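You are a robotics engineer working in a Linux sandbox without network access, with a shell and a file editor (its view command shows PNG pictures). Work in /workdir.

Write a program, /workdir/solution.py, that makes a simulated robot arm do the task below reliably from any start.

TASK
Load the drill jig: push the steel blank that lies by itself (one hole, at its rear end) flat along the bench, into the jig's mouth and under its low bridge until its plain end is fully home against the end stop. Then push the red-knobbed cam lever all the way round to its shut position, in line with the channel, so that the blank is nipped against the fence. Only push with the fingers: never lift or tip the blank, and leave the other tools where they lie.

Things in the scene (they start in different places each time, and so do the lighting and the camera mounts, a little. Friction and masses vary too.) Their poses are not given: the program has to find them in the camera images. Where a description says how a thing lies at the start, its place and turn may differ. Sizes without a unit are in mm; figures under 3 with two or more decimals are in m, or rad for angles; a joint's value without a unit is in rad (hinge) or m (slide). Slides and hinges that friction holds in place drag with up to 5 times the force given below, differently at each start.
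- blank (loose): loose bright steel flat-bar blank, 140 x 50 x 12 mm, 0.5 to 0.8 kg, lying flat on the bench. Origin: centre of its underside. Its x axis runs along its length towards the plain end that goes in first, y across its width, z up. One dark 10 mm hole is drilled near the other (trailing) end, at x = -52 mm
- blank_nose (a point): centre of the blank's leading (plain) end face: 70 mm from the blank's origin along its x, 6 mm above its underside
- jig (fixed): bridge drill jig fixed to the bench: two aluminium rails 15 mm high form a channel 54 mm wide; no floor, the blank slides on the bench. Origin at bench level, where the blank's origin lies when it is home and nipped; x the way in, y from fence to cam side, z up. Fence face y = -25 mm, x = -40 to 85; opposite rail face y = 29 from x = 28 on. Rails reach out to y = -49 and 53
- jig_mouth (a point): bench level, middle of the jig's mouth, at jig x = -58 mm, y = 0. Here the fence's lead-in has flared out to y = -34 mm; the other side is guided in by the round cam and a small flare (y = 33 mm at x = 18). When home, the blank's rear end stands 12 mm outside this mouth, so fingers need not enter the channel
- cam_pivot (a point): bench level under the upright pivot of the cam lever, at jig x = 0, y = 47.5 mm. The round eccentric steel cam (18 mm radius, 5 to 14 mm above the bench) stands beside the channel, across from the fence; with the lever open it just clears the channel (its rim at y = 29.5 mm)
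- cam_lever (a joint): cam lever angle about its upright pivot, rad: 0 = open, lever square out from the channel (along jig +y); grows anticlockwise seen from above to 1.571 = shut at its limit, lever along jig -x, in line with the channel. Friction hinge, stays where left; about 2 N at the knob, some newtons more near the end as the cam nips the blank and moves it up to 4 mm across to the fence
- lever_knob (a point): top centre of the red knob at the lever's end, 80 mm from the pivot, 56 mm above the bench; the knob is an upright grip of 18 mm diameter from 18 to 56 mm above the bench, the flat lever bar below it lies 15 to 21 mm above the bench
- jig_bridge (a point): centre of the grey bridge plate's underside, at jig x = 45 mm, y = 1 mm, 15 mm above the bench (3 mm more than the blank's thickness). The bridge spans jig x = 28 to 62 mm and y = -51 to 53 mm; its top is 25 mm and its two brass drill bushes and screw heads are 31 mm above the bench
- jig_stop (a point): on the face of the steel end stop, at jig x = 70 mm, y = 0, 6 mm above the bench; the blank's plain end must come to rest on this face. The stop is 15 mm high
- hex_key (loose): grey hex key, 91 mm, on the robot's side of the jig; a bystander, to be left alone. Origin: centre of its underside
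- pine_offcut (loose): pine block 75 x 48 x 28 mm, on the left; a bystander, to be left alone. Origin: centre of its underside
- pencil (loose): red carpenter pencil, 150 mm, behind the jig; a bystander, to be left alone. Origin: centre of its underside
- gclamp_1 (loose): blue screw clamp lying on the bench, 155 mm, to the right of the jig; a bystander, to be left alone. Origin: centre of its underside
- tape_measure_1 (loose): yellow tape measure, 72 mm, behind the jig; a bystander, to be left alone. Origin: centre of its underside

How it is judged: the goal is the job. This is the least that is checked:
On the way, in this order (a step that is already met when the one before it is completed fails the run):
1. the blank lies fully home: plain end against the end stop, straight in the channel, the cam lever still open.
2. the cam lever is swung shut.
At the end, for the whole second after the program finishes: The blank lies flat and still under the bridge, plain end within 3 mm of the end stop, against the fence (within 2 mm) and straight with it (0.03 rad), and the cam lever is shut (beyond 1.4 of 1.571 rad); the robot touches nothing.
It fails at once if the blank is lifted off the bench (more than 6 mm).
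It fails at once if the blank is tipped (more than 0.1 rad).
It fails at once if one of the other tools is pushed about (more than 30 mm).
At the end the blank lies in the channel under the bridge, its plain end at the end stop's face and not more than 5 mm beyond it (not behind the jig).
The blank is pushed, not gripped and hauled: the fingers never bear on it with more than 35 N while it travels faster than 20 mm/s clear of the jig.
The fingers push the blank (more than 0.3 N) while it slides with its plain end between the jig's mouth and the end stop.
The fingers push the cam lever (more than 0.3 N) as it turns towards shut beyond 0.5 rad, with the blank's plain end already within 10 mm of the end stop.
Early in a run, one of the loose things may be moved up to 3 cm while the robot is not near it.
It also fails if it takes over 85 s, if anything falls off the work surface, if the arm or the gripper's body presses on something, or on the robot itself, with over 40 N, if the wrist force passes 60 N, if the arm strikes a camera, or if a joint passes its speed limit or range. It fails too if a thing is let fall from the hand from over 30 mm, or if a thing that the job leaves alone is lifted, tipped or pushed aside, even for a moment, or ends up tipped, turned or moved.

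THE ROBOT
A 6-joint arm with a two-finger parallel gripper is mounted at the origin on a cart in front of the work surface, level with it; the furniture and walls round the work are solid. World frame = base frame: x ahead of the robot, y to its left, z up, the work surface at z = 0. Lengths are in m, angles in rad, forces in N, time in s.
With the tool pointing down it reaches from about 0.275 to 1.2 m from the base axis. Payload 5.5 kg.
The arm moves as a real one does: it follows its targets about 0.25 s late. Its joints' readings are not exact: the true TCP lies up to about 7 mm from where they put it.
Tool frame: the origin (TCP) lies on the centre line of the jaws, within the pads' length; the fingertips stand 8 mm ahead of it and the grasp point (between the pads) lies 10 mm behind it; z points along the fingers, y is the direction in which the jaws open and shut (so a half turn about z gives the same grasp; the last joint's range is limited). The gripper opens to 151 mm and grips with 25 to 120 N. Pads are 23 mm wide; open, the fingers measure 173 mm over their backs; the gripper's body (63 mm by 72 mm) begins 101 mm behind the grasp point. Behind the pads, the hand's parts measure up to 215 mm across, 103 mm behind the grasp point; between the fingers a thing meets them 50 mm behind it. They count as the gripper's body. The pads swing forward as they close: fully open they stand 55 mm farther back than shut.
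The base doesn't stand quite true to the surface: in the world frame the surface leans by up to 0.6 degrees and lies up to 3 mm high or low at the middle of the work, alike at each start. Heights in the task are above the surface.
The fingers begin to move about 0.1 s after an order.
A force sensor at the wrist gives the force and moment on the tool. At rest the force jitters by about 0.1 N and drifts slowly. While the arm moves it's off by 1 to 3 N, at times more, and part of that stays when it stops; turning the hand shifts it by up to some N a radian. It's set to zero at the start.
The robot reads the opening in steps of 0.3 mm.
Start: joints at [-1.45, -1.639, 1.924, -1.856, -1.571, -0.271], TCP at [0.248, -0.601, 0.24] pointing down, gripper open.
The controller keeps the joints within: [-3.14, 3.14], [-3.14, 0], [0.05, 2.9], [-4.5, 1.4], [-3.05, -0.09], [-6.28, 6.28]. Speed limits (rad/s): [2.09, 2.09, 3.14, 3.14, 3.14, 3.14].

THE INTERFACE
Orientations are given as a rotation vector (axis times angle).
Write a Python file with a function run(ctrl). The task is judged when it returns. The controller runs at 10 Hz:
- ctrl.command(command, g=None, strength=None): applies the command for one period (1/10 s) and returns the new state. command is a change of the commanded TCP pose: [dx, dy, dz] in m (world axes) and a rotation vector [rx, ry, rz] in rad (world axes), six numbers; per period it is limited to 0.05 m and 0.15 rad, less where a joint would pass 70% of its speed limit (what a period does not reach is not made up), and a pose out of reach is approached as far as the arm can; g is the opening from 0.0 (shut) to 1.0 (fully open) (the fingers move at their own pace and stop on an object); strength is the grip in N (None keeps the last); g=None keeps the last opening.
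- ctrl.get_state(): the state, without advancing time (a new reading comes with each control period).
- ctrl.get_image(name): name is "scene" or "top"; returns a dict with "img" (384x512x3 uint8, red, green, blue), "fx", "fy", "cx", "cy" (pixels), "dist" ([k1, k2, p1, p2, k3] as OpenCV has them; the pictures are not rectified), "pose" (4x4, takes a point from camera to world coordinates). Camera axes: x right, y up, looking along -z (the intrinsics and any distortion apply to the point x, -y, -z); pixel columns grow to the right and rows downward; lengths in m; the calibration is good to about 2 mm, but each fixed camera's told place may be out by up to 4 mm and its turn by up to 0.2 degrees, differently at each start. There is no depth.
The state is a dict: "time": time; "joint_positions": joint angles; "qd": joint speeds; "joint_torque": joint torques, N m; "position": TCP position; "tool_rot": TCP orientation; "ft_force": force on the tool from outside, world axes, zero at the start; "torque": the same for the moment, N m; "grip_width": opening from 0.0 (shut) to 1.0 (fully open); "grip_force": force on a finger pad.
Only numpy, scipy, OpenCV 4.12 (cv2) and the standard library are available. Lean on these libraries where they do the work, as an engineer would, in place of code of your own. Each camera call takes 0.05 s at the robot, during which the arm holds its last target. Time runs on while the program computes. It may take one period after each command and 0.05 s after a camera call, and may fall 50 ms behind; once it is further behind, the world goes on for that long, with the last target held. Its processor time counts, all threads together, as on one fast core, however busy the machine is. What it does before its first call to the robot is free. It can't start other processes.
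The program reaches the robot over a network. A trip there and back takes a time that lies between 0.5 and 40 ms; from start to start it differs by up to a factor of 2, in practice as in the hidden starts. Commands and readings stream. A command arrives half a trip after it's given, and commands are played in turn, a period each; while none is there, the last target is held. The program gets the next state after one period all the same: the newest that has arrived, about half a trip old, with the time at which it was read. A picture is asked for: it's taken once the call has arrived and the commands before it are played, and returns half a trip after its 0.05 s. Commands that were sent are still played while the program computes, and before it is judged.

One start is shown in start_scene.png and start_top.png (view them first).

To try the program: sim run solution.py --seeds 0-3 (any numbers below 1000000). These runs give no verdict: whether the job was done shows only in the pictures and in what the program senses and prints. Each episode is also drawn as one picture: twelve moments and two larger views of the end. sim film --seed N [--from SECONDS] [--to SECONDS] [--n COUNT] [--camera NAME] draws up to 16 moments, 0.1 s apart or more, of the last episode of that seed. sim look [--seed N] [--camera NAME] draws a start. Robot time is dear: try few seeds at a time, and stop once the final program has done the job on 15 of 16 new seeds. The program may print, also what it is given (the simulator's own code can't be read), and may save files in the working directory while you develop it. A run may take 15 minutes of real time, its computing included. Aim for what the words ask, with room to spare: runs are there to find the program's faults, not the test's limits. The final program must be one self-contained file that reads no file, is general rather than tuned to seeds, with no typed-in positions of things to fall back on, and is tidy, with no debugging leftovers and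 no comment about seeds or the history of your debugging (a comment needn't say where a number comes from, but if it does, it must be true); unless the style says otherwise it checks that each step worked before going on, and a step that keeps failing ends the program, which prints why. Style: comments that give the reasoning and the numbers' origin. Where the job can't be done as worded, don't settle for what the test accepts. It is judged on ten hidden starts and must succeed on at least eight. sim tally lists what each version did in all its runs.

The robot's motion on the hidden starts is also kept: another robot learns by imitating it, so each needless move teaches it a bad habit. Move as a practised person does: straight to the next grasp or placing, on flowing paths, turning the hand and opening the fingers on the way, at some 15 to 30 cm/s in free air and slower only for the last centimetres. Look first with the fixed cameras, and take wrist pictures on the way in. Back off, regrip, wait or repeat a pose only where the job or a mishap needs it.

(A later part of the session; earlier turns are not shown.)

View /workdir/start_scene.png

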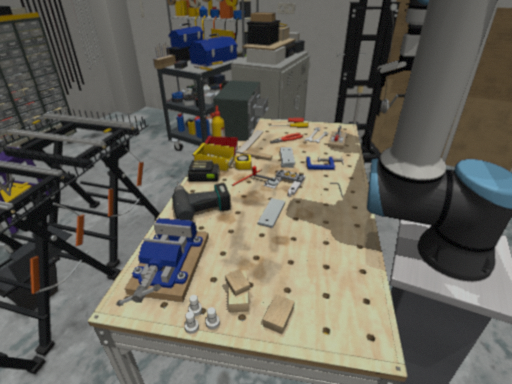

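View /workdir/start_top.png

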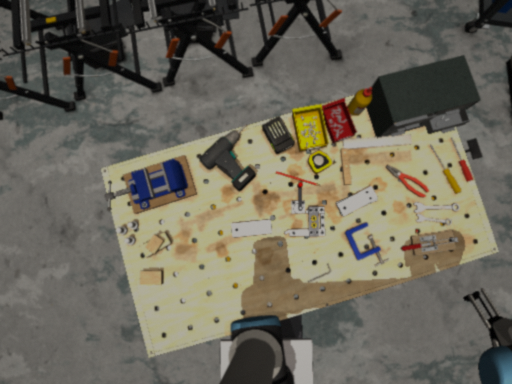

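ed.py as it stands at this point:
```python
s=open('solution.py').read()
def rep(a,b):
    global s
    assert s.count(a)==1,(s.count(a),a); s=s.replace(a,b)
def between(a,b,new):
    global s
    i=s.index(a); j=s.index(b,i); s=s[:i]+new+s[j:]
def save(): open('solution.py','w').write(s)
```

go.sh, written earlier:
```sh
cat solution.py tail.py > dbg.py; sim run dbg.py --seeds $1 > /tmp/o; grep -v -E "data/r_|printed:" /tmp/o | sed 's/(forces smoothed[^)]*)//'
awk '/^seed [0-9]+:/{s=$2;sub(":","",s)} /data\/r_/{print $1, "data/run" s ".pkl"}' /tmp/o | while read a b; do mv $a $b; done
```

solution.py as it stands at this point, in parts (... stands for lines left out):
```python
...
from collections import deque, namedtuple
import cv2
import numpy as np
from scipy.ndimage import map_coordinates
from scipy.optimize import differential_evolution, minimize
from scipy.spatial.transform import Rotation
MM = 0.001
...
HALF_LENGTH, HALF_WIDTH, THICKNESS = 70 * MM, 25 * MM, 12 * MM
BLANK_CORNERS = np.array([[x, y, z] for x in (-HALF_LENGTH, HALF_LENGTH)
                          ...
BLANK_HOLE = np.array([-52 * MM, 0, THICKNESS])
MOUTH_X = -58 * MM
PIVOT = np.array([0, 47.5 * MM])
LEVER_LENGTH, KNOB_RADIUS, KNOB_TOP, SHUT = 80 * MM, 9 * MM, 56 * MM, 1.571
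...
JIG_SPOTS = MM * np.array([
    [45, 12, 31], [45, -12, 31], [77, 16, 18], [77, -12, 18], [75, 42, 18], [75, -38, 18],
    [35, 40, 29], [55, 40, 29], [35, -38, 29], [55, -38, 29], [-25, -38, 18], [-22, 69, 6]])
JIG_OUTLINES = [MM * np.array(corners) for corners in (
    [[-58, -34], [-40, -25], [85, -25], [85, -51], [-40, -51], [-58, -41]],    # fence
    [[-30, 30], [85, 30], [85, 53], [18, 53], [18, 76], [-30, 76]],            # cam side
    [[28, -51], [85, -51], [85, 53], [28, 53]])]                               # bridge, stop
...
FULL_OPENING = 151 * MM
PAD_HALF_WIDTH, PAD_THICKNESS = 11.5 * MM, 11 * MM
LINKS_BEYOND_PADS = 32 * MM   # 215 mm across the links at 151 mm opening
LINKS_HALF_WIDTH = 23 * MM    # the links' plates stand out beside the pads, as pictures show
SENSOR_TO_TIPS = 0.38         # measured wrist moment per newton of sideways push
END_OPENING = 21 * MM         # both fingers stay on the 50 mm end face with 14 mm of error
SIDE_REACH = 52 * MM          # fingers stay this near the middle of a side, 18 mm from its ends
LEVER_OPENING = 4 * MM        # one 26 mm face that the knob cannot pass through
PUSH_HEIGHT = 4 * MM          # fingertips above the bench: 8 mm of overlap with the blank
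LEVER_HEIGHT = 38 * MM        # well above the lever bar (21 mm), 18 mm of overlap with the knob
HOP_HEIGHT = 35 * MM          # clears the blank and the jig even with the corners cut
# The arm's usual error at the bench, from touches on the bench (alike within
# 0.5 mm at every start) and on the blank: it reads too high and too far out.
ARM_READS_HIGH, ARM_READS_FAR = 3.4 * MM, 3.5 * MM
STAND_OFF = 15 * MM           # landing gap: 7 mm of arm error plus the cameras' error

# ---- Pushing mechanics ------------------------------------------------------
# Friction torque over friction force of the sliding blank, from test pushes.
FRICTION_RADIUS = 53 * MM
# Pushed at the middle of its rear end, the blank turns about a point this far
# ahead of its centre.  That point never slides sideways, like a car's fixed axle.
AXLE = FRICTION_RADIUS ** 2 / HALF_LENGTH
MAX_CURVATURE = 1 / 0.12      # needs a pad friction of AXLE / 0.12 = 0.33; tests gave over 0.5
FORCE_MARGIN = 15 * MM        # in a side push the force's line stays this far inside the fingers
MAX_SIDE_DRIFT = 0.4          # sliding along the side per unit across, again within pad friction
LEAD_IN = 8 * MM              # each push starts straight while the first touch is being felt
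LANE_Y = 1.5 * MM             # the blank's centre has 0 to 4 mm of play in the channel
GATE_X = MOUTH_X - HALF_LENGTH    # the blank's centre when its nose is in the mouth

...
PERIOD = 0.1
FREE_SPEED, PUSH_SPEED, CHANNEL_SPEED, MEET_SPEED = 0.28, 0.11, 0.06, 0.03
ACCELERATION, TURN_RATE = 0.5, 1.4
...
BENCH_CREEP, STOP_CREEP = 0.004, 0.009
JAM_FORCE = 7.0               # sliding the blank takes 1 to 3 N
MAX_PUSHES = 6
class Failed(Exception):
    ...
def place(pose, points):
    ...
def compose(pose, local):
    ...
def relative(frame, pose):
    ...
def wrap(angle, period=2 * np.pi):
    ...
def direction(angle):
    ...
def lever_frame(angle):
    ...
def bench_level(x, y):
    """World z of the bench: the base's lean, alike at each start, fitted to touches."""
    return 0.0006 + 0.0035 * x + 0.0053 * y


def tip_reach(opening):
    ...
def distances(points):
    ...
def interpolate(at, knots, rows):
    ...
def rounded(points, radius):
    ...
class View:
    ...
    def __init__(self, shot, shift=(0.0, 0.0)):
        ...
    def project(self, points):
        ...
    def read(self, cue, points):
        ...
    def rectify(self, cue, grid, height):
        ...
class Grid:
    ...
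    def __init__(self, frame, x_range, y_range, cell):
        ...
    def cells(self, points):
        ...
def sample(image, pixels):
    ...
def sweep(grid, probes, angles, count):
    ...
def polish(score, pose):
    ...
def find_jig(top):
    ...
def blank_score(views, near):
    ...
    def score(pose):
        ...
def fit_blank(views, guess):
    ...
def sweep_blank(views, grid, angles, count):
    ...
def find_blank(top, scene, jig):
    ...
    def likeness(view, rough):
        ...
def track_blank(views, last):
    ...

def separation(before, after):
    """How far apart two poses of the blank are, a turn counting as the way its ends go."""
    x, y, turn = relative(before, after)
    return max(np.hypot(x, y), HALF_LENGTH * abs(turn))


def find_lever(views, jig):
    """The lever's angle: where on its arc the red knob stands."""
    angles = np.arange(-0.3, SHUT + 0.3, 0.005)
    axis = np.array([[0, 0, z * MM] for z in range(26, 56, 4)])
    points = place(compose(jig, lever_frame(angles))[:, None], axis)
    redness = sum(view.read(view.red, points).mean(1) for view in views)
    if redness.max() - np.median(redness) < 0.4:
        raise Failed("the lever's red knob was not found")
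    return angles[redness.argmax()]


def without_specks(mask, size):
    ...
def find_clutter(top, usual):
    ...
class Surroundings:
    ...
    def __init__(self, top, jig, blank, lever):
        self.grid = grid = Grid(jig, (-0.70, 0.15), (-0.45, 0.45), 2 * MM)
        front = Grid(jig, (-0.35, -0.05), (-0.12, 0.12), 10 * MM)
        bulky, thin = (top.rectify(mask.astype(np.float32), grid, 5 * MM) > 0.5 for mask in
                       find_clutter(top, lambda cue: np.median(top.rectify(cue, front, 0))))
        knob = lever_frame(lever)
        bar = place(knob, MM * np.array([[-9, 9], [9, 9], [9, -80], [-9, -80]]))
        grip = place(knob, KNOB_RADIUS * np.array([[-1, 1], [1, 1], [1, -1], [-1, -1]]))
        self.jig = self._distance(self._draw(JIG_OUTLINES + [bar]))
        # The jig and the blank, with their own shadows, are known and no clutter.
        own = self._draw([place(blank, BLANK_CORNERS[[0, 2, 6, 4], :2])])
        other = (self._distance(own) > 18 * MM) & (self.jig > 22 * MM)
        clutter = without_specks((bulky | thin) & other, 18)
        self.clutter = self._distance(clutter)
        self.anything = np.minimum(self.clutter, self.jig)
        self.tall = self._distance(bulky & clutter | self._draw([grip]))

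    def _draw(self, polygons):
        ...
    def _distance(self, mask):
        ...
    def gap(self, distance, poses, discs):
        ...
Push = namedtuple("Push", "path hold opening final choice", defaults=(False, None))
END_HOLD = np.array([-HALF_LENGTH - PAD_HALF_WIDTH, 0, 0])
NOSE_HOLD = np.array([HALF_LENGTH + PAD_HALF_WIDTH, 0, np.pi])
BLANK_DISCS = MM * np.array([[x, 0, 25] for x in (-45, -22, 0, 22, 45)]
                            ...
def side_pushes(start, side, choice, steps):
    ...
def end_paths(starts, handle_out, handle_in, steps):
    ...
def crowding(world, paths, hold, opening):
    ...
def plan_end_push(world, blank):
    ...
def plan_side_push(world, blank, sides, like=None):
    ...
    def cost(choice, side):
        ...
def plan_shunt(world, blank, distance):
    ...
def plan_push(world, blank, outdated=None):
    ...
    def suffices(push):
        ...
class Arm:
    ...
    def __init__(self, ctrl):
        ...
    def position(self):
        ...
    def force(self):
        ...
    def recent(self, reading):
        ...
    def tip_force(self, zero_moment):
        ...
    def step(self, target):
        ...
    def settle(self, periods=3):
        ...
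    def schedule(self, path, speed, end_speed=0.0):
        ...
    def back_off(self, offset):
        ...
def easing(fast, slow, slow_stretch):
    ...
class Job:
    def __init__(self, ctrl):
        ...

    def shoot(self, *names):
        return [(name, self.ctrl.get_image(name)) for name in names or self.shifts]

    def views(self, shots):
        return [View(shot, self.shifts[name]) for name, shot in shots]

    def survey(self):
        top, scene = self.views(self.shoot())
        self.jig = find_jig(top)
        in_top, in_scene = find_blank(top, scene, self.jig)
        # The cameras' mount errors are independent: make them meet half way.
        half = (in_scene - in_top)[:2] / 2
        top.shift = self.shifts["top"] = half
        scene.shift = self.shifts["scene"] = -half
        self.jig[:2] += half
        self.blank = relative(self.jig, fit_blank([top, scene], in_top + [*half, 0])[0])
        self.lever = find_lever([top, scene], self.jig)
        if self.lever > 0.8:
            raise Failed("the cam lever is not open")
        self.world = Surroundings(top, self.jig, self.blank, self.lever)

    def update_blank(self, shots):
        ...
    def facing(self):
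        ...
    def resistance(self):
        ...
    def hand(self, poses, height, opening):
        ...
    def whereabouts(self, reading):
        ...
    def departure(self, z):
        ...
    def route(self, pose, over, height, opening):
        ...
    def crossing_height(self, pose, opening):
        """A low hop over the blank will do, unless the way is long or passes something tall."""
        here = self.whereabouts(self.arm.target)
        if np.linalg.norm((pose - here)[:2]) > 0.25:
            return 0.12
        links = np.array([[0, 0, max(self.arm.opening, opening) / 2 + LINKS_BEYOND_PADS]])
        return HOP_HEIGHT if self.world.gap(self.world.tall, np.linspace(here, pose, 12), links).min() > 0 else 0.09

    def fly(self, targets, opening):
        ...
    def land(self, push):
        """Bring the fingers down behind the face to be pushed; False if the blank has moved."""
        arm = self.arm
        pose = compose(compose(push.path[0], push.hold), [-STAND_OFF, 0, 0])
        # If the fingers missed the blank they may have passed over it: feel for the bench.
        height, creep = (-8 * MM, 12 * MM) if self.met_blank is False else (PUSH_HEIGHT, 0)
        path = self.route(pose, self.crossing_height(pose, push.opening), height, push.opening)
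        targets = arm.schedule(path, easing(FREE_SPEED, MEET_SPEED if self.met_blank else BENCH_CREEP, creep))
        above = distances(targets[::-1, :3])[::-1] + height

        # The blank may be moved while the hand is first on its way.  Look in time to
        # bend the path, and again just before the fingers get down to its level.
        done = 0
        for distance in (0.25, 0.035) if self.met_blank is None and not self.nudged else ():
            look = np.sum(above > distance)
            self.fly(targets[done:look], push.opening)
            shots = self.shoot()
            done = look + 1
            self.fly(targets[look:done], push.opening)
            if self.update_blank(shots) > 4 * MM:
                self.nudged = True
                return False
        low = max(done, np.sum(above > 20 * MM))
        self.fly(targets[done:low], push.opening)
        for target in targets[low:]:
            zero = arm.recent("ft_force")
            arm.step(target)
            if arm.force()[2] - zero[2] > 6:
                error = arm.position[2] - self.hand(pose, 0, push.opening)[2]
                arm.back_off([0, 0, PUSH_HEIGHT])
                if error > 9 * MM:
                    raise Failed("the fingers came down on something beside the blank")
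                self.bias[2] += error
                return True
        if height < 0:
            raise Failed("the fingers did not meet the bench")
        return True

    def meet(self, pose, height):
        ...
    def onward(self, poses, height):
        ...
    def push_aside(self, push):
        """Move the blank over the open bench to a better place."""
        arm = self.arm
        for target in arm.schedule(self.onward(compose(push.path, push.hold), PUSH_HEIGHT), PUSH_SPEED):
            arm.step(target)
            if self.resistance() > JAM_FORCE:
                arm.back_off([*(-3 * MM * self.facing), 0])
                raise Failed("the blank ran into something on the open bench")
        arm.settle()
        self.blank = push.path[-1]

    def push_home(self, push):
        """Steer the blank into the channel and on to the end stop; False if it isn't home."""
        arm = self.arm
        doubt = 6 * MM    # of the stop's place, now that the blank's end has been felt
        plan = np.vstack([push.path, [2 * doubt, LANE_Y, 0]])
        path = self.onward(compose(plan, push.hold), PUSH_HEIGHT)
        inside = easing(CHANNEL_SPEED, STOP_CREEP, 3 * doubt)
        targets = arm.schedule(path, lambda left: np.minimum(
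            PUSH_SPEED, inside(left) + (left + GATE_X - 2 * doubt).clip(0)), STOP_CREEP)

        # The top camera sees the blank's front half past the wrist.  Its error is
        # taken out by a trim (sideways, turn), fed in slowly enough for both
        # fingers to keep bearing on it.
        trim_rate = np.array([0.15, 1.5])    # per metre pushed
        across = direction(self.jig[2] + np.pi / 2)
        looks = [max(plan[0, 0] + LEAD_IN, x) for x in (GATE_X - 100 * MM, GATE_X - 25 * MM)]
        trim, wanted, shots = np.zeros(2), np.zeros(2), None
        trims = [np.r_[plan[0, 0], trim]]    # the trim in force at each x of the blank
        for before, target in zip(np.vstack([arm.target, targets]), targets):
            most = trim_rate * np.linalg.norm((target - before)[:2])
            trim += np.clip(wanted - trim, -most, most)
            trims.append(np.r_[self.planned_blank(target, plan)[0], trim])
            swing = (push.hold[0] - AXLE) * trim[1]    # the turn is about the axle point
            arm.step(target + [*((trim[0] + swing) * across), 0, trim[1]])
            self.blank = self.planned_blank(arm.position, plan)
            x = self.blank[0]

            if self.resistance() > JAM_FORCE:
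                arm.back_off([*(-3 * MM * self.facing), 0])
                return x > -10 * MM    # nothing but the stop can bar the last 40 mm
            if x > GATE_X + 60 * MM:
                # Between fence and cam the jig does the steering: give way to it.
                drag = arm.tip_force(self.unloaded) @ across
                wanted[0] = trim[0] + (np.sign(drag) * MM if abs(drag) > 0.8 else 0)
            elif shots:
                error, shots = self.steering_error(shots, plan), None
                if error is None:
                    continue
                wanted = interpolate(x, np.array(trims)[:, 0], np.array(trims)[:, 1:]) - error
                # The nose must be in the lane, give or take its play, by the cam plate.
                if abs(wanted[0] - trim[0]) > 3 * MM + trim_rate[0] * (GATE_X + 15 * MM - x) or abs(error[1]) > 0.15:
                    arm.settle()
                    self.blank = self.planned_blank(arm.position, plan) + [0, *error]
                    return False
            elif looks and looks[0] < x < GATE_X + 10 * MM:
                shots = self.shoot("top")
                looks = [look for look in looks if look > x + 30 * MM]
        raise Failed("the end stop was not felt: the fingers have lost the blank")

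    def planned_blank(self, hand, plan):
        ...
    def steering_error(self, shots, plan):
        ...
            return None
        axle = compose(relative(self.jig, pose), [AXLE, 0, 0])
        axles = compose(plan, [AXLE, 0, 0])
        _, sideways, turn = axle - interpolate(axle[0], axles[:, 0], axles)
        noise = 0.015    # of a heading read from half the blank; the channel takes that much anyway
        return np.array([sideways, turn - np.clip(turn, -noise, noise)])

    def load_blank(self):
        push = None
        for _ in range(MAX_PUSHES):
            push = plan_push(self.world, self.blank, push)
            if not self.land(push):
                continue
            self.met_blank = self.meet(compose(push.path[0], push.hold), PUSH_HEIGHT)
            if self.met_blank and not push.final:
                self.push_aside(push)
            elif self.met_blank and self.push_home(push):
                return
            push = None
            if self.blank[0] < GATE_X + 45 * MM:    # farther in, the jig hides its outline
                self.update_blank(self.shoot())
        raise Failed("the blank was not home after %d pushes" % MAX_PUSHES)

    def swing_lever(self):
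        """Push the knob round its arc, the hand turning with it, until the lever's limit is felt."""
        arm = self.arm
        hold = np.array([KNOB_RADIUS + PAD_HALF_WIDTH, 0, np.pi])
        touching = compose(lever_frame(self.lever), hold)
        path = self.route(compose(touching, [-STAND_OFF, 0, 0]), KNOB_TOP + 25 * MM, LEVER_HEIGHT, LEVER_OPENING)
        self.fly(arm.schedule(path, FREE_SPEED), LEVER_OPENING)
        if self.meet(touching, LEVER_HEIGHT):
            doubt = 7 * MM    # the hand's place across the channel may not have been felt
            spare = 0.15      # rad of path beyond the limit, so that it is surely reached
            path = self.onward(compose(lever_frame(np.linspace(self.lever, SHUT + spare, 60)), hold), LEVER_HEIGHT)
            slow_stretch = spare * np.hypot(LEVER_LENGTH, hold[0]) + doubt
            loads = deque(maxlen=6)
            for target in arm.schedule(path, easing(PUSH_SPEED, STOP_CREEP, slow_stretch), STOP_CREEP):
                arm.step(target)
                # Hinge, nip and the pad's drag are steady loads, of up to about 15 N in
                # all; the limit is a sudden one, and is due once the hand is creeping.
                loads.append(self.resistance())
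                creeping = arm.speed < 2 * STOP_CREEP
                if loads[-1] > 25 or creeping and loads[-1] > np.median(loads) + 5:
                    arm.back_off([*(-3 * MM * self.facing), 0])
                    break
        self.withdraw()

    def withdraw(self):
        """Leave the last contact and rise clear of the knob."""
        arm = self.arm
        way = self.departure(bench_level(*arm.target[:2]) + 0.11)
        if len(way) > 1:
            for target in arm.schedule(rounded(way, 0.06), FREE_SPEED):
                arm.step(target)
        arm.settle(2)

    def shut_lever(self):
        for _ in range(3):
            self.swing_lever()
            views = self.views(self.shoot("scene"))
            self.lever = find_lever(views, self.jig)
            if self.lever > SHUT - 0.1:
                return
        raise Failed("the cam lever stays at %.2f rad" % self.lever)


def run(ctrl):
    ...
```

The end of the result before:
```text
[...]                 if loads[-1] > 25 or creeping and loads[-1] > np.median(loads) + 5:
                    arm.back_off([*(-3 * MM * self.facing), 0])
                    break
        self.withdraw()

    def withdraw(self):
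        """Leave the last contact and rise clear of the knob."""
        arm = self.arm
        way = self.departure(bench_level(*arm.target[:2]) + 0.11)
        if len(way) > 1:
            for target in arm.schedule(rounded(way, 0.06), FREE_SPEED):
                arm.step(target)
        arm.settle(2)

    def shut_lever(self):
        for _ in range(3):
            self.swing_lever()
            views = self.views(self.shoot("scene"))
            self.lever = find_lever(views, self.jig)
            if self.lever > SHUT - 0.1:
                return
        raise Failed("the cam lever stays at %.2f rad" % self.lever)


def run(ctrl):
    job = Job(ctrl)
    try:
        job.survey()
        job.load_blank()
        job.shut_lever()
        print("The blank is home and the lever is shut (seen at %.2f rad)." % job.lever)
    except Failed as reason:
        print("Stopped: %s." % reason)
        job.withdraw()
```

```bash
cd /workdir; python3 - <<'E'
from ed import *
rep('''self._draw([grip]))
''','''self._draw([grip]))
        self.above_hop = self._distance(clutter | self._draw([grip, JIG_OUTLINES[-1]]))
''')
rep('''        return HOP_HEIGHT if self.world.gap(self.world.tall, np.linspace(here, pose, 12), links).min() > 0 else 0.09
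''','''        clear = self.world.gap(self.world.above_hop, np.linspace(here, pose, 12), links).min() > 0
        return HOP_HEIGHT if clear else HIGH_HOP_HEIGHT
''')
rep("            return 0.12\n","            return CRUISE_HEIGHT\n")
rep("unless the way is long or passes something tall.","unless the way is long or passes near other things.")
rep("HOP_HEIGHT = 35 * MM          # clears the blank and the jig even with the corners cut\n","""HOP_HEIGHT = 35 * MM          # clears the blank and the rails even with the corners cut
HIGH_HOP_HEIGHT = 90 * MM     # clears the knob and the tools round about
CRUISE_HEIGHT = 120 * MM      # more again, as the late arm cuts corners at full speed
""")
rep("bench_level(*arm.target[:2]) + 0.11)","bench_level(*arm.target[:2]) + CRUISE_HEIGHT)")
between("# The arm's usual error","ARM_READS_HIGH,",'''# The arm's usual error at the bench: it reads too high and too far out.  From
# touches on the bench, which repeated within 0.5 mm, and on the blank's sides.
''')
rep('''"""World z of the bench: the base's lean, alike at each start, fitted to touches."""''','''"""World z of the bench, alike at each start: its lean from touches, its height from the cameras."""''')
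rep("needs a pad friction of AXLE / 0.12 = 0.33; tests gave over 0.5","needs a pad friction of AXLE / 0.12 = 0.33; test pushes held at 0.5")
rep('''                if abs(wanted[0] - trim[0]) > 3 * MM + trim_rate[0] * (GATE_X + 15 * MM - x) or abs(error[1]) > 0.15:
''','''                mendable = 3 * MM + trim_rate[0] * (GATE_X + 15 * MM - x)
                if abs(wanted[0] - trim[0]) > mendable or abs(error[1]) > 0.15:
''')
rep('''        path = self.route(compose(touching, [-STAND_OFF, 0, 0]), KNOB_TOP + 25 * MM, LEVER_HEIGHT, LEVER_OPENING)
''','''        behind = compose(touching, [-STAND_OFF, 0, 0])
        path = self.route(behind, KNOB_TOP + 25 * MM, LEVER_HEIGHT, LEVER_OPENING)
''')
rep('''            path = self.onward(compose(lever_frame(np.linspace(self.lever, SHUT + spare, 60)), hold), LEVER_HEIGHT)
''','''            knobs = lever_frame(np.linspace(self.lever, SHUT + spare, 60))
            path = self.onward(compose(knobs, hold), LEVER_HEIGHT)
''')
rep('''    def survey(self):
''','''    def survey(self):
        """Find the jig, the blank, the lever and all that is in the way, before moving."""
''')
rep('''    def load_blank(self):
''','''    def load_blank(self):
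        """Plan, push and look until the blank is felt to be home."""
''')
rep('''    def shut_lever(self):
''','''    def shut_lever(self):
        """Swing the lever, again if need be, until the scene camera shows it shut."""
''')
save()
E
sed -n '1,/^# =* The arm/p' solution.py | sed -n '1,80p;225,345p'
cp solution.py /tmp/keep.py; sed -i 's/^ARM_READS_HIGH, ARM_READS_FAR = 3.4/ARM_READS_HIGH, ARM_READS_FAR = 12.9/' solution.py; sed -i 's/(-8 \* MM, 12 \* MM)/(-12 * MM, 12 * MM)/' solution.py; bash go.sh 51; cp /tmp/keep.py solution.py; bash go.sh 48; bash go.sh 9
```

```text
"""Load the drill jig: push the blank home, then push the cam lever shut.

Two fingers held a little apart and set against one face of the blank push it
like a bulldozer blade: as long as the line of the pushing force passes between
them, the blank moves rigidly with the hand.  So the blank is steered from its
rear end along a gentle curve into the channel.  Where it lies too far off the
channel's line for that, it is first pushed across by a long side.

Plane poses are (x, y, heading) and hand poses (x, y, z, heading), in m and rad.
Pushes are planned in the jig's frame.
"""
from collections import deque, namedtuple

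import cv2
import numpy as np
from scipy.ndimage import map_coordinates
from scipy.optimize import differential_evolution, minimize
from scipy.spatial.transform import Rotation

MM = 0.001

# ---- The things, from the task's description unless noted -------------------
HALF_LENGTH, HALF_WIDTH, THICKNESS = 70 * MM, 25 * MM, 12 * MM
BLANK_CORNERS = np.array([[x, y, z] for x in (-HALF_LENGTH, HALF_LENGTH)
                          for y in (-HALF_WIDTH, HALF_WIDTH) for z in (0, THICKNESS)])
BLANK_HOLE = np.array([-52 * MM, 0, THICKNESS])
MOUTH_X = -58 * MM
PIVOT = np.array([0, 47.5 * MM])
LEVER_LENGTH, KNOB_RADIUS, KNOB_TOP, SHUT = 80 * MM, 9 * MM, 56 * MM, 1.571
# The jig's dark spots (two bush bores, then ten screw heads) and the outline of
# the plate under the cam were measured in averaged top pictures.
JIG_SPOTS = MM * np.array([
    [45, 12, 31], [45, -12, 31], [77, 16, 18], [77, -12, 18], [75, 42, 18], [75, -38, 18],
    [35, 40, 29], [55, 40, 29], [35, -38, 29], [55, -38, 29], [-25, -38, 18], [-22, 69, 6]])
JIG_OUTLINES = [MM * np.array(corners) for corners in (
    [[-58, -34], [-40, -25], [85, -25], [85, -51], [-40, -51], [-58, -41]],    # fence
    [[-30, 30], [85, 30], [85, 53], [18, 53], [18, 76], [-30, 76]],            # cam side
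    [[28, -51], [85, -51], [85, 53], [28, 53]])]                               # bridge, stop

# ---- The hand ---------------------------------------------------------------
FULL_OPENING = 151 * MM
PAD_HALF_WIDTH, PAD_THICKNESS = 11.5 * MM, 11 * MM
LINKS_BEYOND_PADS = 32 * MM   # 215 mm across the links at 151 mm opening
LINKS_HALF_WIDTH = 23 * MM    # the links' plates stand out beside the pads, as pictures show
SENSOR_TO_TIPS = 0.38         # measured wrist moment per newton of sideways push
END_OPENING = 21 * MM         # both fingers stay on the 50 mm end face with 14 mm of error
SIDE_REACH = 52 * MM          # fingers stay this near the middle of a side, 18 mm from its ends
LEVER_OPENING = 4 * MM        # one 26 mm face that the knob cannot pass through
PUSH_HEIGHT = 4 * MM          # fingertips above the bench: 8 mm of overlap with the blank
LEVER_HEIGHT = 38 * MM        # well above the lever bar (21 mm), 18 mm of overlap with the knob
HOP_HEIGHT = 35 * MM          # clears the blank and the rails even with the corners cut
HIGH_HOP_HEIGHT = 90 * MM     # clears the knob and the tools round about
CRUISE_HEIGHT = 120 * MM      # more again, as the late arm cuts corners at full speed
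# The arm's usual error at the bench: it reads too high and too far out.  From
# touches on the bench, which repeated within 0.5 mm, and on the blank's sides.
ARM_READS_HIGH, ARM_READS_FAR = 3.4 * MM, 3.5 * MM
STAND_OFF = 15 * MM           # landing gap: 7 mm of arm error plus the cameras' error

# ---- Pushing mechanics ------------------------------------------------------
# Friction torque over friction force of the sliding blank, from test pushes.
FRICTION_RADIUS = 53 * MM
# Pushed at the middle of its rear end, the blank turns about a point this far
# ahead of its centre.  That point never slides sideways, like a car's fixed axle.
AXLE = FRICTION_RADIUS ** 2 / HALF_LENGTH
MAX_CURVATURE = 1 / 0.12      # needs a pad friction of AXLE / 0.12 = 0.33; test pushes held at 0.5
FORCE_MARGIN = 15 * MM        # in a side push the force's line stays this far inside the fingers
MAX_SIDE_DRIFT = 0.4          # sliding along the side per unit across, again within pad friction
LEAD_IN = 8 * MM              # each push starts straight while the first touch is being felt
LANE_Y = 1.5 * MM             # the blank's centre has 0 to 4 mm of play in the channel
GATE_X = MOUTH_X - HALF_LENGTH    # the blank's centre when its nose is in the mouth

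# ---- Motion -----------------------------------------------------------------
PERIOD = 0.1
FREE_SPEED, PUSH_SPEED, CHANNEL_SPEED, MEET_SPEED = 0.28, 0.11, 0.06, 0.03
ACCELERATION, TURN_RATE = 0.5, 1.4
# Hard contacts are stiff (measured: 40 N/mm downwards, 12 N/mm sideways) and the
# arm runs on for up to 0.2 s after one is made, so the last millimetres are crept.
BENCH_CREEP, STOP_CREEP = 0.004, 0.009
JAM_FORCE = 7.0               # sliding the blank takes 1 to 3 N
MAX_PUSHES = 6
    points = np.array([point[:2] for _, point in probes])
    best = np.full((rows, columns), -np.inf, np.float32)
    best_angle = np.zeros_like(best)
    for angle in angles:
        total = np.zeros_like(best)
        offsets = margin + np.rint(place([0, 0, angle], points) / grid.cell).astype(int)
        for (plan, _), (i, j) in zip(probes, offsets):
            total += plan[j:j + rows, i:i + columns]
        best_angle[total > best] = angle
        best = np.maximum(best, total)
    poses = []
    for _ in range(count):
        i, j = cv2.minMaxLoc(best)[3]
        poses.append(compose(grid.frame, [grid.xs[i + margin], grid.ys[j + margin], best_angle[j, i]]))
        cv2.circle(best, (i, j), int(0.02 / grid.cell), -1e9, -1)
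    return poses


def polish(score, pose):
    """The nearby pose with the highest score, and that score."""
    unit = np.array([MM, MM, 0.015])    # steps that move a 70 mm lever alike
    fit = minimize(lambda step: -score(pose + step * unit), np.zeros(3), method="Nelder-Mead",
                   options=dict(initial_simplex=np.vstack([np.zeros(3), 2 * np.eye(3)]),
                                xatol=0.1, fatol=np.inf))
    return pose + fit.x * unit, -fit.fun


def find_jig(top):
    """The jig's pose from its pattern of dark spots, searched for over the arm's workspace."""
    grid = Grid([0, 0, 0], (0.15, 1.0), (-0.65, 0.65), 2.5 * MM)
    spots, yellow = (top.rectify(cue, grid, 22 * MM) for cue in (top.spots, top.yellow))
    dark = np.tanh(cv2.GaussianBlur(spots.clip(0), (0, 0), 1.0) / 0.1)
    # Bare metal between the spots, and brass round two, tell the jig from a bin of screws.
    not_bare = np.maximum(np.tanh(np.abs(yellow) / 0.4), dark)
    brass = np.tanh(yellow / 0.5)
    bare = [(-8, -38), (5, -38), (18, -38), (77, 2), (77, 29), (77, -25), (-20, 40), (-20, 52),
            (36, 28), (54, 28), (36, -27), (54, -27), (45, 47), (45, -46)]
    rings = [(x, y) for x in (39, 51) for y in (-12, 12)]
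    centre = np.array([35 * MM, 5 * MM, 0])    # turning about it needs the fewest angles
    probes = [(plan, point - centre[:2]) for plan, points in (
        (dark, JIG_SPOTS[:, :2]), (-not_bare, MM * np.array(bare)), (brass, MM * np.array(rings)))
        for point in points]
    rough = compose(sweep(grid, probes, np.arange(-np.pi, np.pi, 0.05), 1)[0], -centre)
    pose, _ = polish(lambda p: np.tanh(top.read(top.spots, place(p, JIG_SPOTS)) / 0.5).sum(), rough)
    if np.sum(top.read(top.spots, place(pose, JIG_SPOTS)) > 0.05) < 9:
        raise Failed("the jig was not found in the top picture")
    return pose


def blank_score(views, near):
    """A function that rates blank poses near this one, about 1 for each clear, whole view.

    It adds up the step from grey steel to yellow wood along the silhouette, and
    the darkness of the hole.  Hidden stretches of the outline add nothing.
    """
    outlines = []
    for view in views:
        pixels = view.project(place(near, BLANK_CORNERS))
        hull = cv2.convexHull(pixels.astype(np.float32), returnPoints=False).ravel()
        points, normals = [], []
        for a, b in zip(hull, np.roll(hull, -1)):
            du, dv = pixels[b] - pixels[a]
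            length = np.hypot(du, dv)
            for along in np.arange(1.5, length - 1.4):    # corners are blurred
                points.append(BLANK_CORNERS[a] + (BLANK_CORNERS[b] - BLANK_CORNERS[a]) * along / length)
                normals.append([dv / length, -du / length])
        outlines.append((view, np.array(points + [BLANK_HOLE]), np.array(normals)))

    def score(pose):
        total = 0.0
        for view, points, normals in outlines:
            pixels = view.project(place(pose, points))
            outside, inside = sample(view.yellow, np.stack([pixels[:-1] + normals, pixels[:-1] - normals]))
            hole = sample(view.spots, pixels[-1:])[0]
            total += 1.6 * np.tanh((outside - inside) / 0.3).mean() + 0.2 * np.tanh(hole / 0.3)
        return total
    return score


def fit_blank(views, guess):
    return polish(blank_score(views, guess), guess)


def sweep_blank(views, grid, angles, count):
    """Rough poses of grey patches of the blank's size with wood all round them."""
    wood = 0
    for view in views:
        light, yellow = (view.rectify(cue, grid, THICKNESS) for cue in (view.light, view.yellow))
        # Blue things and black things lack yellow too, but are no steel.
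        other = (yellow < -0.25) | (light < np.median(light) - 1.0)
        wood += np.where(other, np.float32(0.15), yellow.clip(0, 0.25))
    wood = cv2.blur(wood, (3, 3))
    steel = -wood
    inner = [(x, y) for x in np.linspace(-62, 62, 7) for y in (-17, 17)] + [(-62, 0), (62, 0)] * 2
    outer = [(x, y) for x in np.linspace(-62, 62, 6) for y in (-35, 35)] + [
        (x, y) for x in (-80, 80) for y in (-17, 0, 17)]
    probes = [(steel, MM * np.array(p)) for p in inner] + [(wood, MM * np.array(p)) for p in outer]
    return sweep(grid, probes, angles, count)


def find_blank(top, scene, jig):
    """The blank's pose as each camera has it.

    Only the bench in front of the jig is searched: the stack of drilled plates
    lies behind it, and only from the front can a blank be pushed in.
    """
    grid = Grid(jig, (-0.70, 0.02), (-0.45, 0.45), 4 * MM)
    patches = sweep_blank([top, scene], grid, np.arange(-np.pi / 2, np.pi / 2, 0.08), 4)

    def likeness(view, rough):
        pose, seen = fit_blank([view], rough)
        face = place(pose, [[x * MM, 0, THICKNESS] for x in range(-40, 61, 20)])
        return seen if view.read(view.yellow, face).mean() > -0.25 else 0    # blue has a fine outline too

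    patch = max(patches, key=lambda rough: likeness(top, rough) + likeness(scene, rough))
    # The cameras differ by up to 12 mm, more than a single fit can bridge.
    starts = [compose(patch, [x, y, 0]) for x in (-5 * MM, 5 * MM) for y in (-4 * MM, 4 * MM)]
    in_scene, seen = max((fit_blank([scene], start) for start in starts), key=lambda fit: fit[1])
    if seen < 0.3:
        raise Failed("no blank was found in front of the jig")
    hole_end = max((0, np.pi), key=lambda turn: scene.read(
seed 51: ran (32.72 s, 1.12 s of it while the program computed)
  peaks : {'wrist_N': 27.2, 'joint_speed': 0.48}
      0.0 survey   None ([-289.6, -12.4, 15.8], 'lev 0.17', [-1.6, -3.0]) F0
      3.6 update_b 0.02976555318960222 ([-275.5, 13.8, 15.7], [14.2, 26.2, -0.1], 1.98) F3
      3.6 land     False ('final', 21, [0.391, 0.03, 0.166], 'zb 0.0') F0
      6.0 land     True ('aside', 81, [0.52, 0.11, 0.017], 'zb 0.0') F2
      7.2 meet     False [0. 0. 0.] F1
      7.2 update_b 0.0005947057645805388 ([-275.2, 13.5, 16.2], [0.3, -0.3, 0.5], 1.09) F0
     12.0 land     True ('aside', 81, [0.519, 0.11, 0.003], 'zb -9.8') F23
     12.7 meet     True [ 4.   0.6 -9.8] F1
     13.4 push_asi None [-268.5  -14.3    7.9] F2
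     13.4 update_b 0.002416417943739897 ([-267.9, -12.0, 7.9], [0.7, 2.3, 0.0], 1.22) F0
     15.6 land     True ('final', 21, [0.447, 0.196, 0.025], 'zb -9.8') F2
     16.4 meet     True [ 4.   1.2 -9.8] F3
     17.3 steering  ([-1.9, 0.0], [-202.3, -1.9, 3.3], 0.97) F3
     18.0 steering  ([-0.9, -0.1], [-137.6, 1.7, -0.3], 0.74) F2
     21.9 push_hom True [3.3 1.5 0. ] F18
     24.2 meet     True [ 4.1 -2.4 -9.8] F4
          stop at [-81.4  63.4]
     28.7 swing_le None  F28
    The blank is home and the lever is shut (seen at 1.59 rad).
          FINAL hole -51.8 -0.9 lever 1.560
seed 51 drawn, picture: /workdir/pics/film_42_51.png
1 run
seed 48: ran (28.15 s, 1.15 s of it while the program computed)
  peaks : {'wrist_N': 25.03, 'joint_speed': 0.5}
      0.0 survey   None ([-112.7, 173.0, -22.2], 'lev 0.28', [2.6, -0.2]) F0
      3.8 update_b 0.015872104236933214 ([-98.1, 166.9, -22.5], [14.7, -6.1, -0.2], 1.9) F3
      3.8 land     False ('aside', 82, [0.561, -0.099, 0.152], 'zb 0.0') F0
      5.9 land     True ('aside', 15, [0.652, 0.036, 0.019], 'zb 0.0') F2
      6.8 meet     True [-1.6  0.5  0. ] F2
      8.9 push_asi None [-221.9   30.8  -18.3] F4
      8.9 update_b 0.0017327037691375724 ([-220.2, 31.0, -17.4], [1.7, 0.2, 0.9], 1.2) F0
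     11.1 land     True ('final', 21, [0.477, 0.265, 0.026], 'zb 0.0') F3
     11.8 meet     True [-0.8  4.2  0. ] F1
     12.2 steering  ([1.0, 0.0], [-195.8, 22.3, -15.7], 1.05) F2
     13.0 steering  ([1.2, 0.0], [-138.7, 3.6, -2.6], 0.99) F3
     16.8 push_hom True [2.2 1.5 0. ] F19
     19.2 meet     True [-0.3  3.1  0. ] F10
          stop at [-81.2  64.2]
     23.5 swing_le None  F26
    Stopped: the lever's red knob was not found.
          stop at [-81.9  75.7]
          FINAL hole -51.8 0.0 lever 1.570
seed 48 drawn, picture: /workdir/pics/film_43_48.png
1 run
seed 9: ran (3.8 s, 0.58 s of it while the program computed)
  peaks : {'wrist_N': 0.9, 'joint_speed': 0.13}
      0.0 survey   None ([-359.2, 219.6, 25.3], 'lev 0.00', [-8.5, 1.1]) F0
    Stopped: another tool lies in front of the jig's mouth, and it is to be left alone.
          stop at [ 361.6 -214.4]
          FINAL hole -42.2 9.7 lever -0.010
seed 9 drawn, picture: /workdir/pics/film_44_9.png
1 run
```

```bash
cd /workdir; python3 - <<'E'
import pickle,cv2,numpy as np,solution as S
r=[]
for s in (48,51,6,28,10,20,24,32):
    L=pickle.load(open(f'data/run{s}.pkl','rb')); d=[m for m in L['im'] if m[1]=='scene'][-1][2]; v=S.View(d,L['shifts']['scene'])
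    an=np.arange(-.3,1.87,.005); P=S.place(S.compose(L['jig'],S.lever_frame(an))[:,None],np.array([[0,0,z*.001] for z in range(26,56,4)]))
    red=v.read(v.red,P).mean(1); print(s,an[red.argmax()].round(2),red.max().round(2),np.median(red).round(2))
    u,w=v.project(P[374,4]).astype(int); r.append(cv2.resize(d['img'][w-40:w+30,u-35:u+35,::-1],None,fx=6,fy=6,interpolation=2))
cv2.imwrite('/tmp/a.png',np.vstack([np.hstack(r[:4]),np.hstack(r[4:])]))
E
```

View /tmp/a.png

```text
48 1.59 0.51 0.13
51 1.59 0.66 0.13
6 1.59 0.76 0.12
28 1.57 0.62 0.14
10 1.59 0.77 0.14
20 1.58 1.24 0.11
24 1.57 1.33 0.05
32 1.59 1.41 0.09
```

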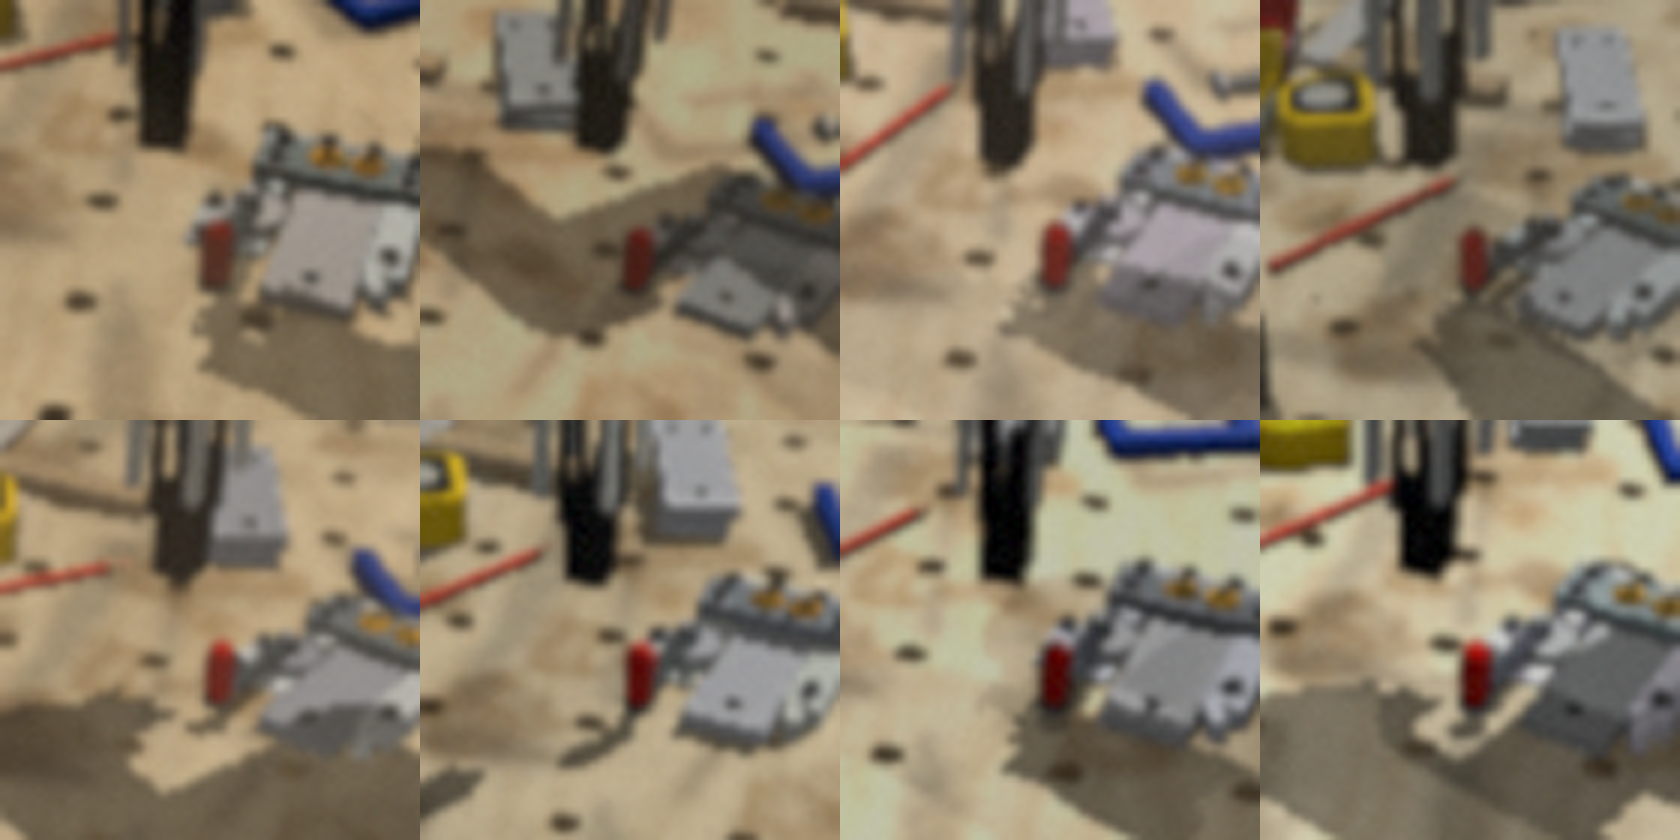

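```bash
cd /workdir; python3 - <<'E'
from ed import *
between("def find_lever","    axis = np.array",'''def find_lever(views, jig, least=-0.3):
    """The lever's angle, known to be `least` or more: where on its arc the red knob stands."""
    angles = np.arange(least, SHUT + 0.3, 0.005)
''')
rep("    if redness.max() - np.median(redness) < 0.4:","    if np.ptp(redness) < 0.25:    # hazy light leaves the knob about 0.4 redder than the wood")
rep("# The cameras differ by up to 12 mm, more than a single fit can bridge.","# The cameras can differ by a centimetre, more than a single fit bridges.")
rep('''until the lever's limit is felt."""
''','''until the lever's limit is felt.

        Returns the angle at which a hard stop was felt, or None.
        """
''')
rep('''        if self.meet(touching, LEVER_HEIGHT):
''','''        stopped_at = None
        if self.meet(touching, LEVER_HEIGHT):
''')
rep('''                    arm.back_off([*(-3 * MM * self.facing), 0])
                    break
        self.withdraw()
''','''                    stopped_at = self.lever + arm.target[3] - path[0, 3]    # the hand turns with the lever
                    arm.back_off([*(-3 * MM * self.facing), 0])
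                    break
        self.withdraw()
        return stopped_at
''')
rep('''            self.swing_lever()
            views = self.views(self.shoot("scene"))
            self.lever = find_lever(views, self.jig)
''','''            stopped_at = self.swing_lever()
            # Looking no farther back than need be keeps the red pencil out of it.
            least = self.lever - 0.2 if stopped_at is None else stopped_at - 0.5
            self.lever = find_lever(self.views(self.shoot("scene")), self.jig, least)
''')
save()
E
python3 -m pyflakes solution.py 2>/dev/null; awk 'length>118{print FNR}' solution.py; sim run solution.py --seeds 1000-1007 | sed 's/(forces smoothed[^)]*)//' | grep -v printed:
```

```text
seed 1000: ran (23.14 s, 0.53 s of it while the program computed)
  peaks : {'wrist_N': 29.02, 'joint_speed': 0.37}
    The blank is home and the lever is shut (seen at 1.56 rad).
seed 1001: ran (22.68 s, 0.6 s of it while the program computed)
  peaks : {'wrist_N': 27.78, 'joint_speed': 0.37}
    The blank is home and the lever is shut (seen at 1.56 rad).
seed 1002: ran (21.32 s, 0.42 s of it while the program computed)
  peaks : {'wrist_N': 29.88, 'joint_speed': 0.4}
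    The blank is home and the lever is shut (seen at 1.60 rad).
seed 1003: ran (25.63 s, 0.37 s of it while the program computed)
  peaks : {'wrist_N': 28.46, 'joint_speed': 0.43}
    The blank is home and the lever is shut (seen at 1.62 rad).
seed 1004: ran (23.17 s, 0.38 s of it while the program computed)
  peaks : {'wrist_N': 23.41, 'joint_speed': 0.47}
    The blank is home and the lever is shut (seen at 1.62 rad).
seed 1005: ran (24.72 s, 0.38 s of it while the program computed)
  peaks : {'wrist_N': 31.03, 'joint_speed': 0.49}
    The blank is home and the lever is shut (seen at 1.58 rad).
seed 1006: ran (25.56 s, 0.38 s of it while the program computed)
  peaks : {'wrist_N': 23.14, 'joint_speed': 0.41}
    The blank is home and the lever is shut (seen at 1.61 rad).
seed 1007: ran (20.19 s, 0.33 s of it while the program computed)
  peaks : {'wrist_N': 27.73, 'joint_speed': 0.38}
    The blank is home and the lever is shut (seen at 1.58 rad).
seed 1000 drawn, picture: /workdir/pics/film_52_1000.png
seed 1001 drawn, picture: /workdir/pics/film_52_1001.png
seed 1002 drawn, picture: /workdir/pics/film_52_1002.png
seed 1003 drawn, picture: /workdir/pics/film_52_1003.png
seed 1004 drawn, picture: /workdir/pics/film_52_1004.png
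seed 1005 drawn, picture: /workdir/pics/film_52_1005.png
seed 1006 drawn, picture: /workdir/pics/film_52_1006.png
seed 1007 drawn, picture: /workdir/pics/film_52_1007.png
8 run
```

```bash
cd /workdir; sim run solution.py --seeds 1008-1015 | sed 's/(forces smoothed[^)]*)//' | grep -v -E 'printed:|drawn'
python3 - <<'E'
import cv2,glob,numpy as np
r=[]
for s in range(1000,1016):
    a=cv2.imread(sorted(glob.glob(f'pics/film_*_{s}.png'))[-1])
    st=cv2.resize(a[60:160,120:240],(300,250),interpolation=2)
    en=cv2.resize(a[675+120:675+320,600+240:600+480],(300,250),interpolation=2)
    t=np.hstack([st,en]); cv2.putText(t,str(s),(5,20),0,.7,(0,0,255),2); r.append(t)
r+= [r[0]*0]*2
cv2.imwrite('/tmp/a.png',np.vstack([np.hstack(r[i:i+3]) for i in range(0,18,3)]))
E
sim tally solution.py | tail -8
```

View /tmp/a.png

```text
seed 1008: ran (29.27 s, 0.6 s of it while the program computed)
  peaks : {'wrist_N': 25.92, 'joint_speed': 0.39}
    The blank is home and the lever is shut (seen at 1.59 rad).
seed 1009: ran (24.24 s, 0.37 s of it while the program computed)
  peaks : {'wrist_N': 25.15, 'joint_speed': 0.41}
    The blank is home and the lever is shut (seen at 1.59 rad).
seed 1010: ran (22.51 s, 0.47 s of it while the program computed)
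  peaks : {'wrist_N': 38.58, 'joint_speed': 0.38}
    The blank is home and the lever is shut (seen at 1.58 rad).
seed 1011: ran (2.04 s, 0.4 s of it while the program computed)
  peaks : {'wrist_N': 0.06, 'joint_speed': 0.0}
    Stopped: another tool lies in front of the jig's mouth, and it is to be left alone.
seed 1012: ran (20.57 s, 0.38 s of it while the program computed)
  peaks : {'wrist_N': 29.48, 'joint_speed': 0.38}
    The blank is home and the lever is shut (seen at 1.59 rad).
seed 1013: ran (25.99 s, 0.37 s of it while the program computed)
  peaks : {'wrist_N': 26.44, 'joint_speed': 0.49}
    The blank is home and the lever is shut (seen at 1.58 rad).
seed 1014: ran (25.28 s, 0.41 s of it while the program computed)
  peaks : {'wrist_N': 25.91, 'joint_speed': 0.38}
    The blank is home and the lever is shut (seen at 1.56 rad).
seed 1015: ran (20.18 s, 0.32 s of it while the program computed)
  peaks : {'wrist_N': 23.82, 'joint_speed': 0.37}
    The blank is home and the lever is shut (seen at 1.58 rad).
8 run
version 5, dbg.py: 2 runs, on seeds 1-2; peak wrist force 36 N, highest fall 0 mm, largest shift of a thing to be left alone 0 mm
version 6, dbg.py: 4 runs, on seeds 2-5; peak wrist force 30 N, highest fall 0 mm, largest shift of a thing to be left alone 0 mm
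version 7, dbg.py: 5 runs, on seeds 4,11-14; peak wrist force 34 N, highest fall 0 mm, largest shift of a thing to be left alone 0 mm
version 8, dbg.py: 4 runs, on seeds 0,20,24,32; peak wrist force 39 N, highest fall 0 mm, largest shift of a thing to be left alone 0 mm
version 9, dbg.py: 4 runs, on seeds 6,10,28,48; peak wrist force 33 N, highest fall 0 mm, largest shift of a thing to be left alone 0 mm
version 10, dbg.py: 1 runs, on seeds 51; peak wrist force 27 N, highest fall 0 mm, largest shift of a thing to be left alone 0 mm
version 11, dbg.py: 2 runs, on seeds 9,48; peak wrist force 25 N, highest fall 0 mm, largest shift of a thing to be left alone 0 mm
version 12, solution.py as it stands: 16 runs, on seeds 1000-1015; peak wrist force 39 N, highest fall 0 mm, largest shift of a thing to be left alone 0 mm
```

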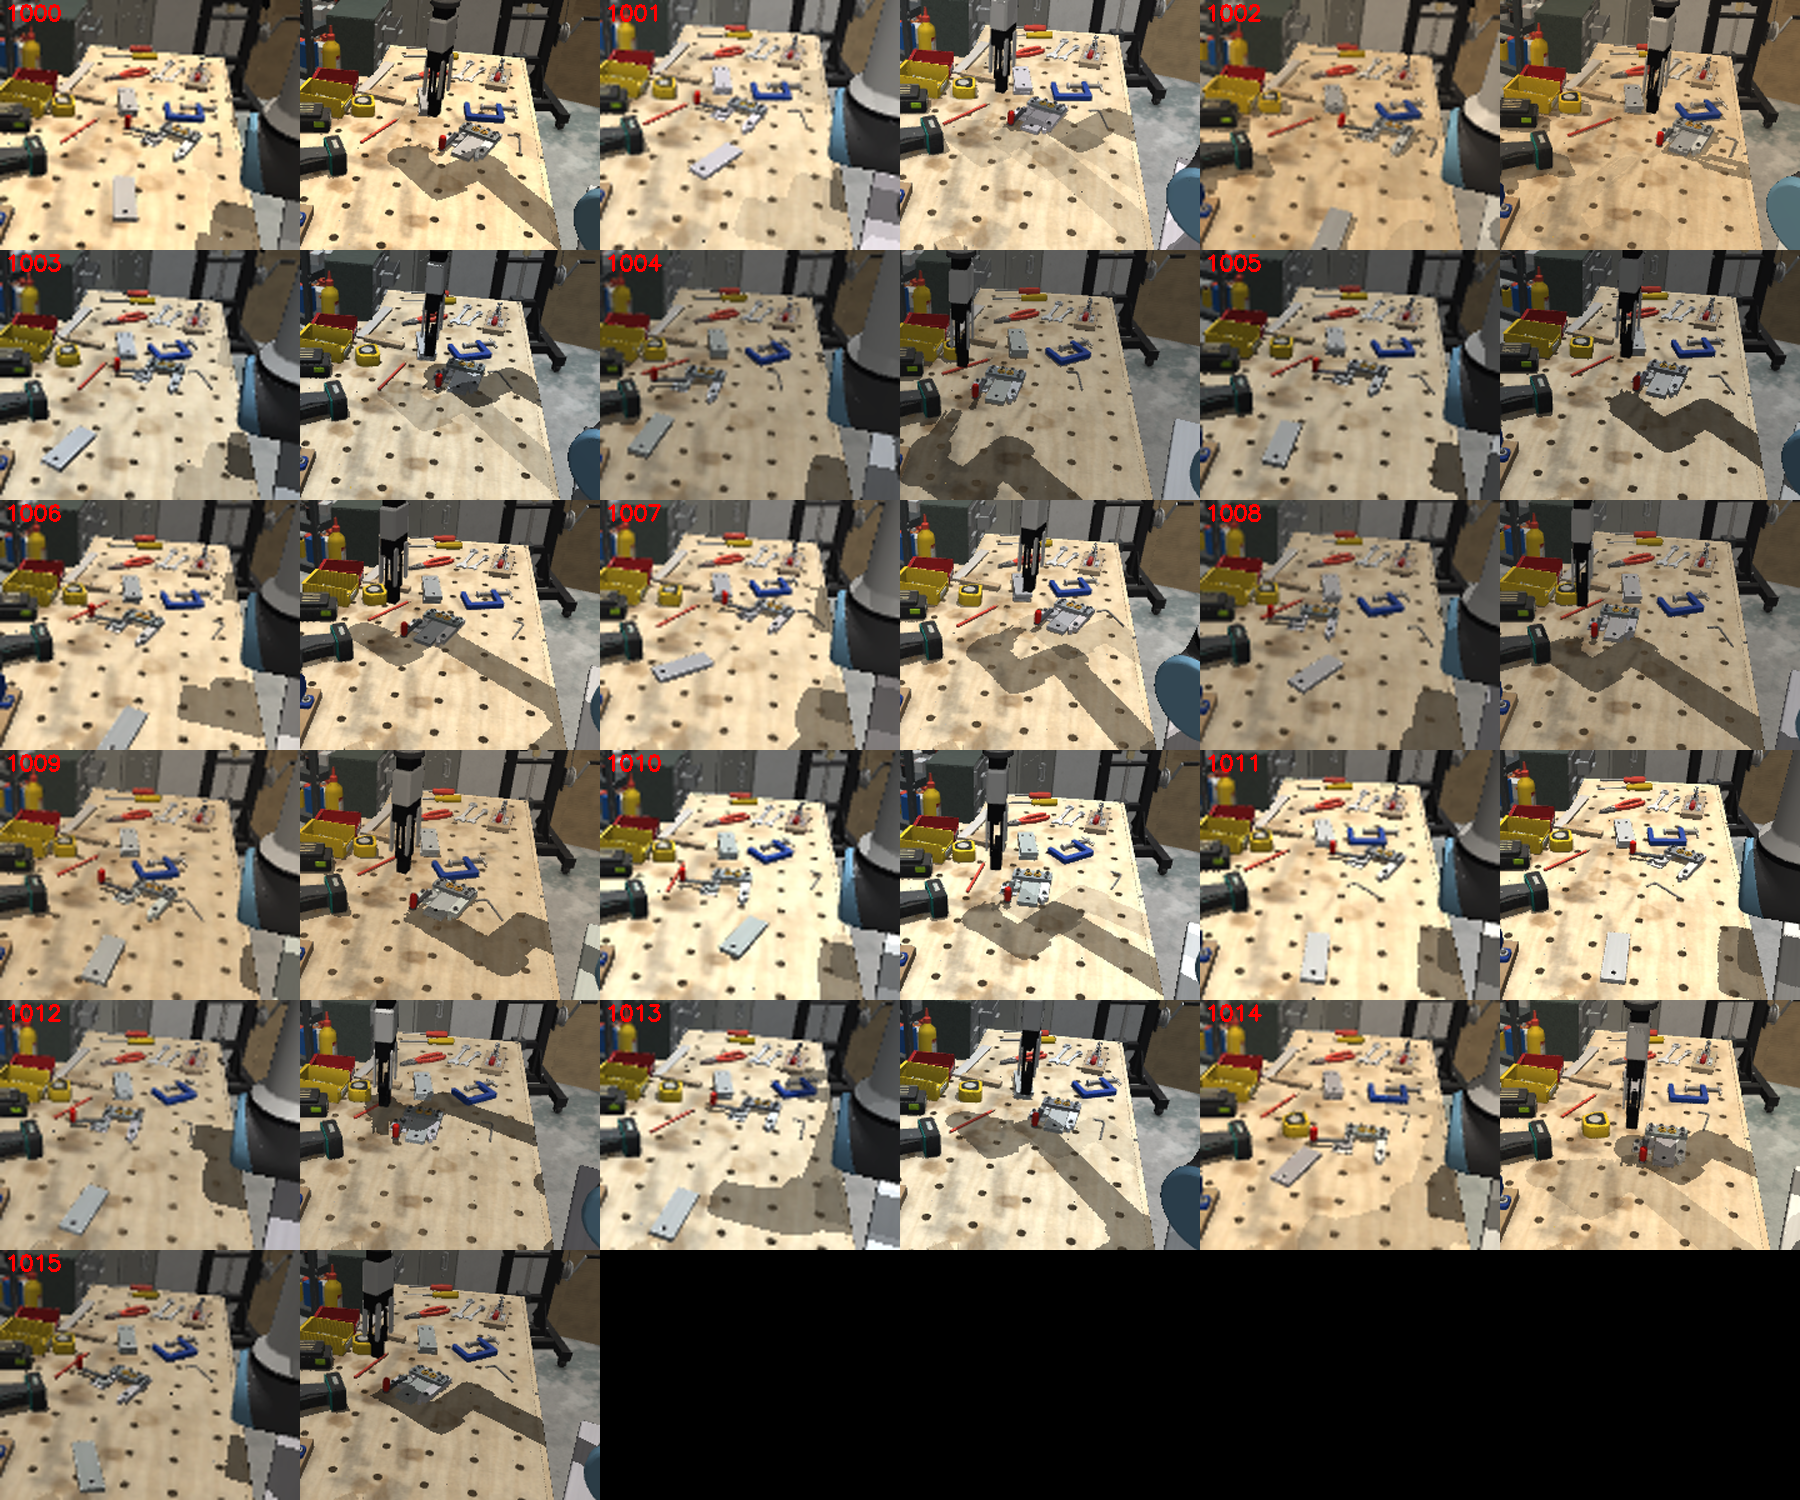

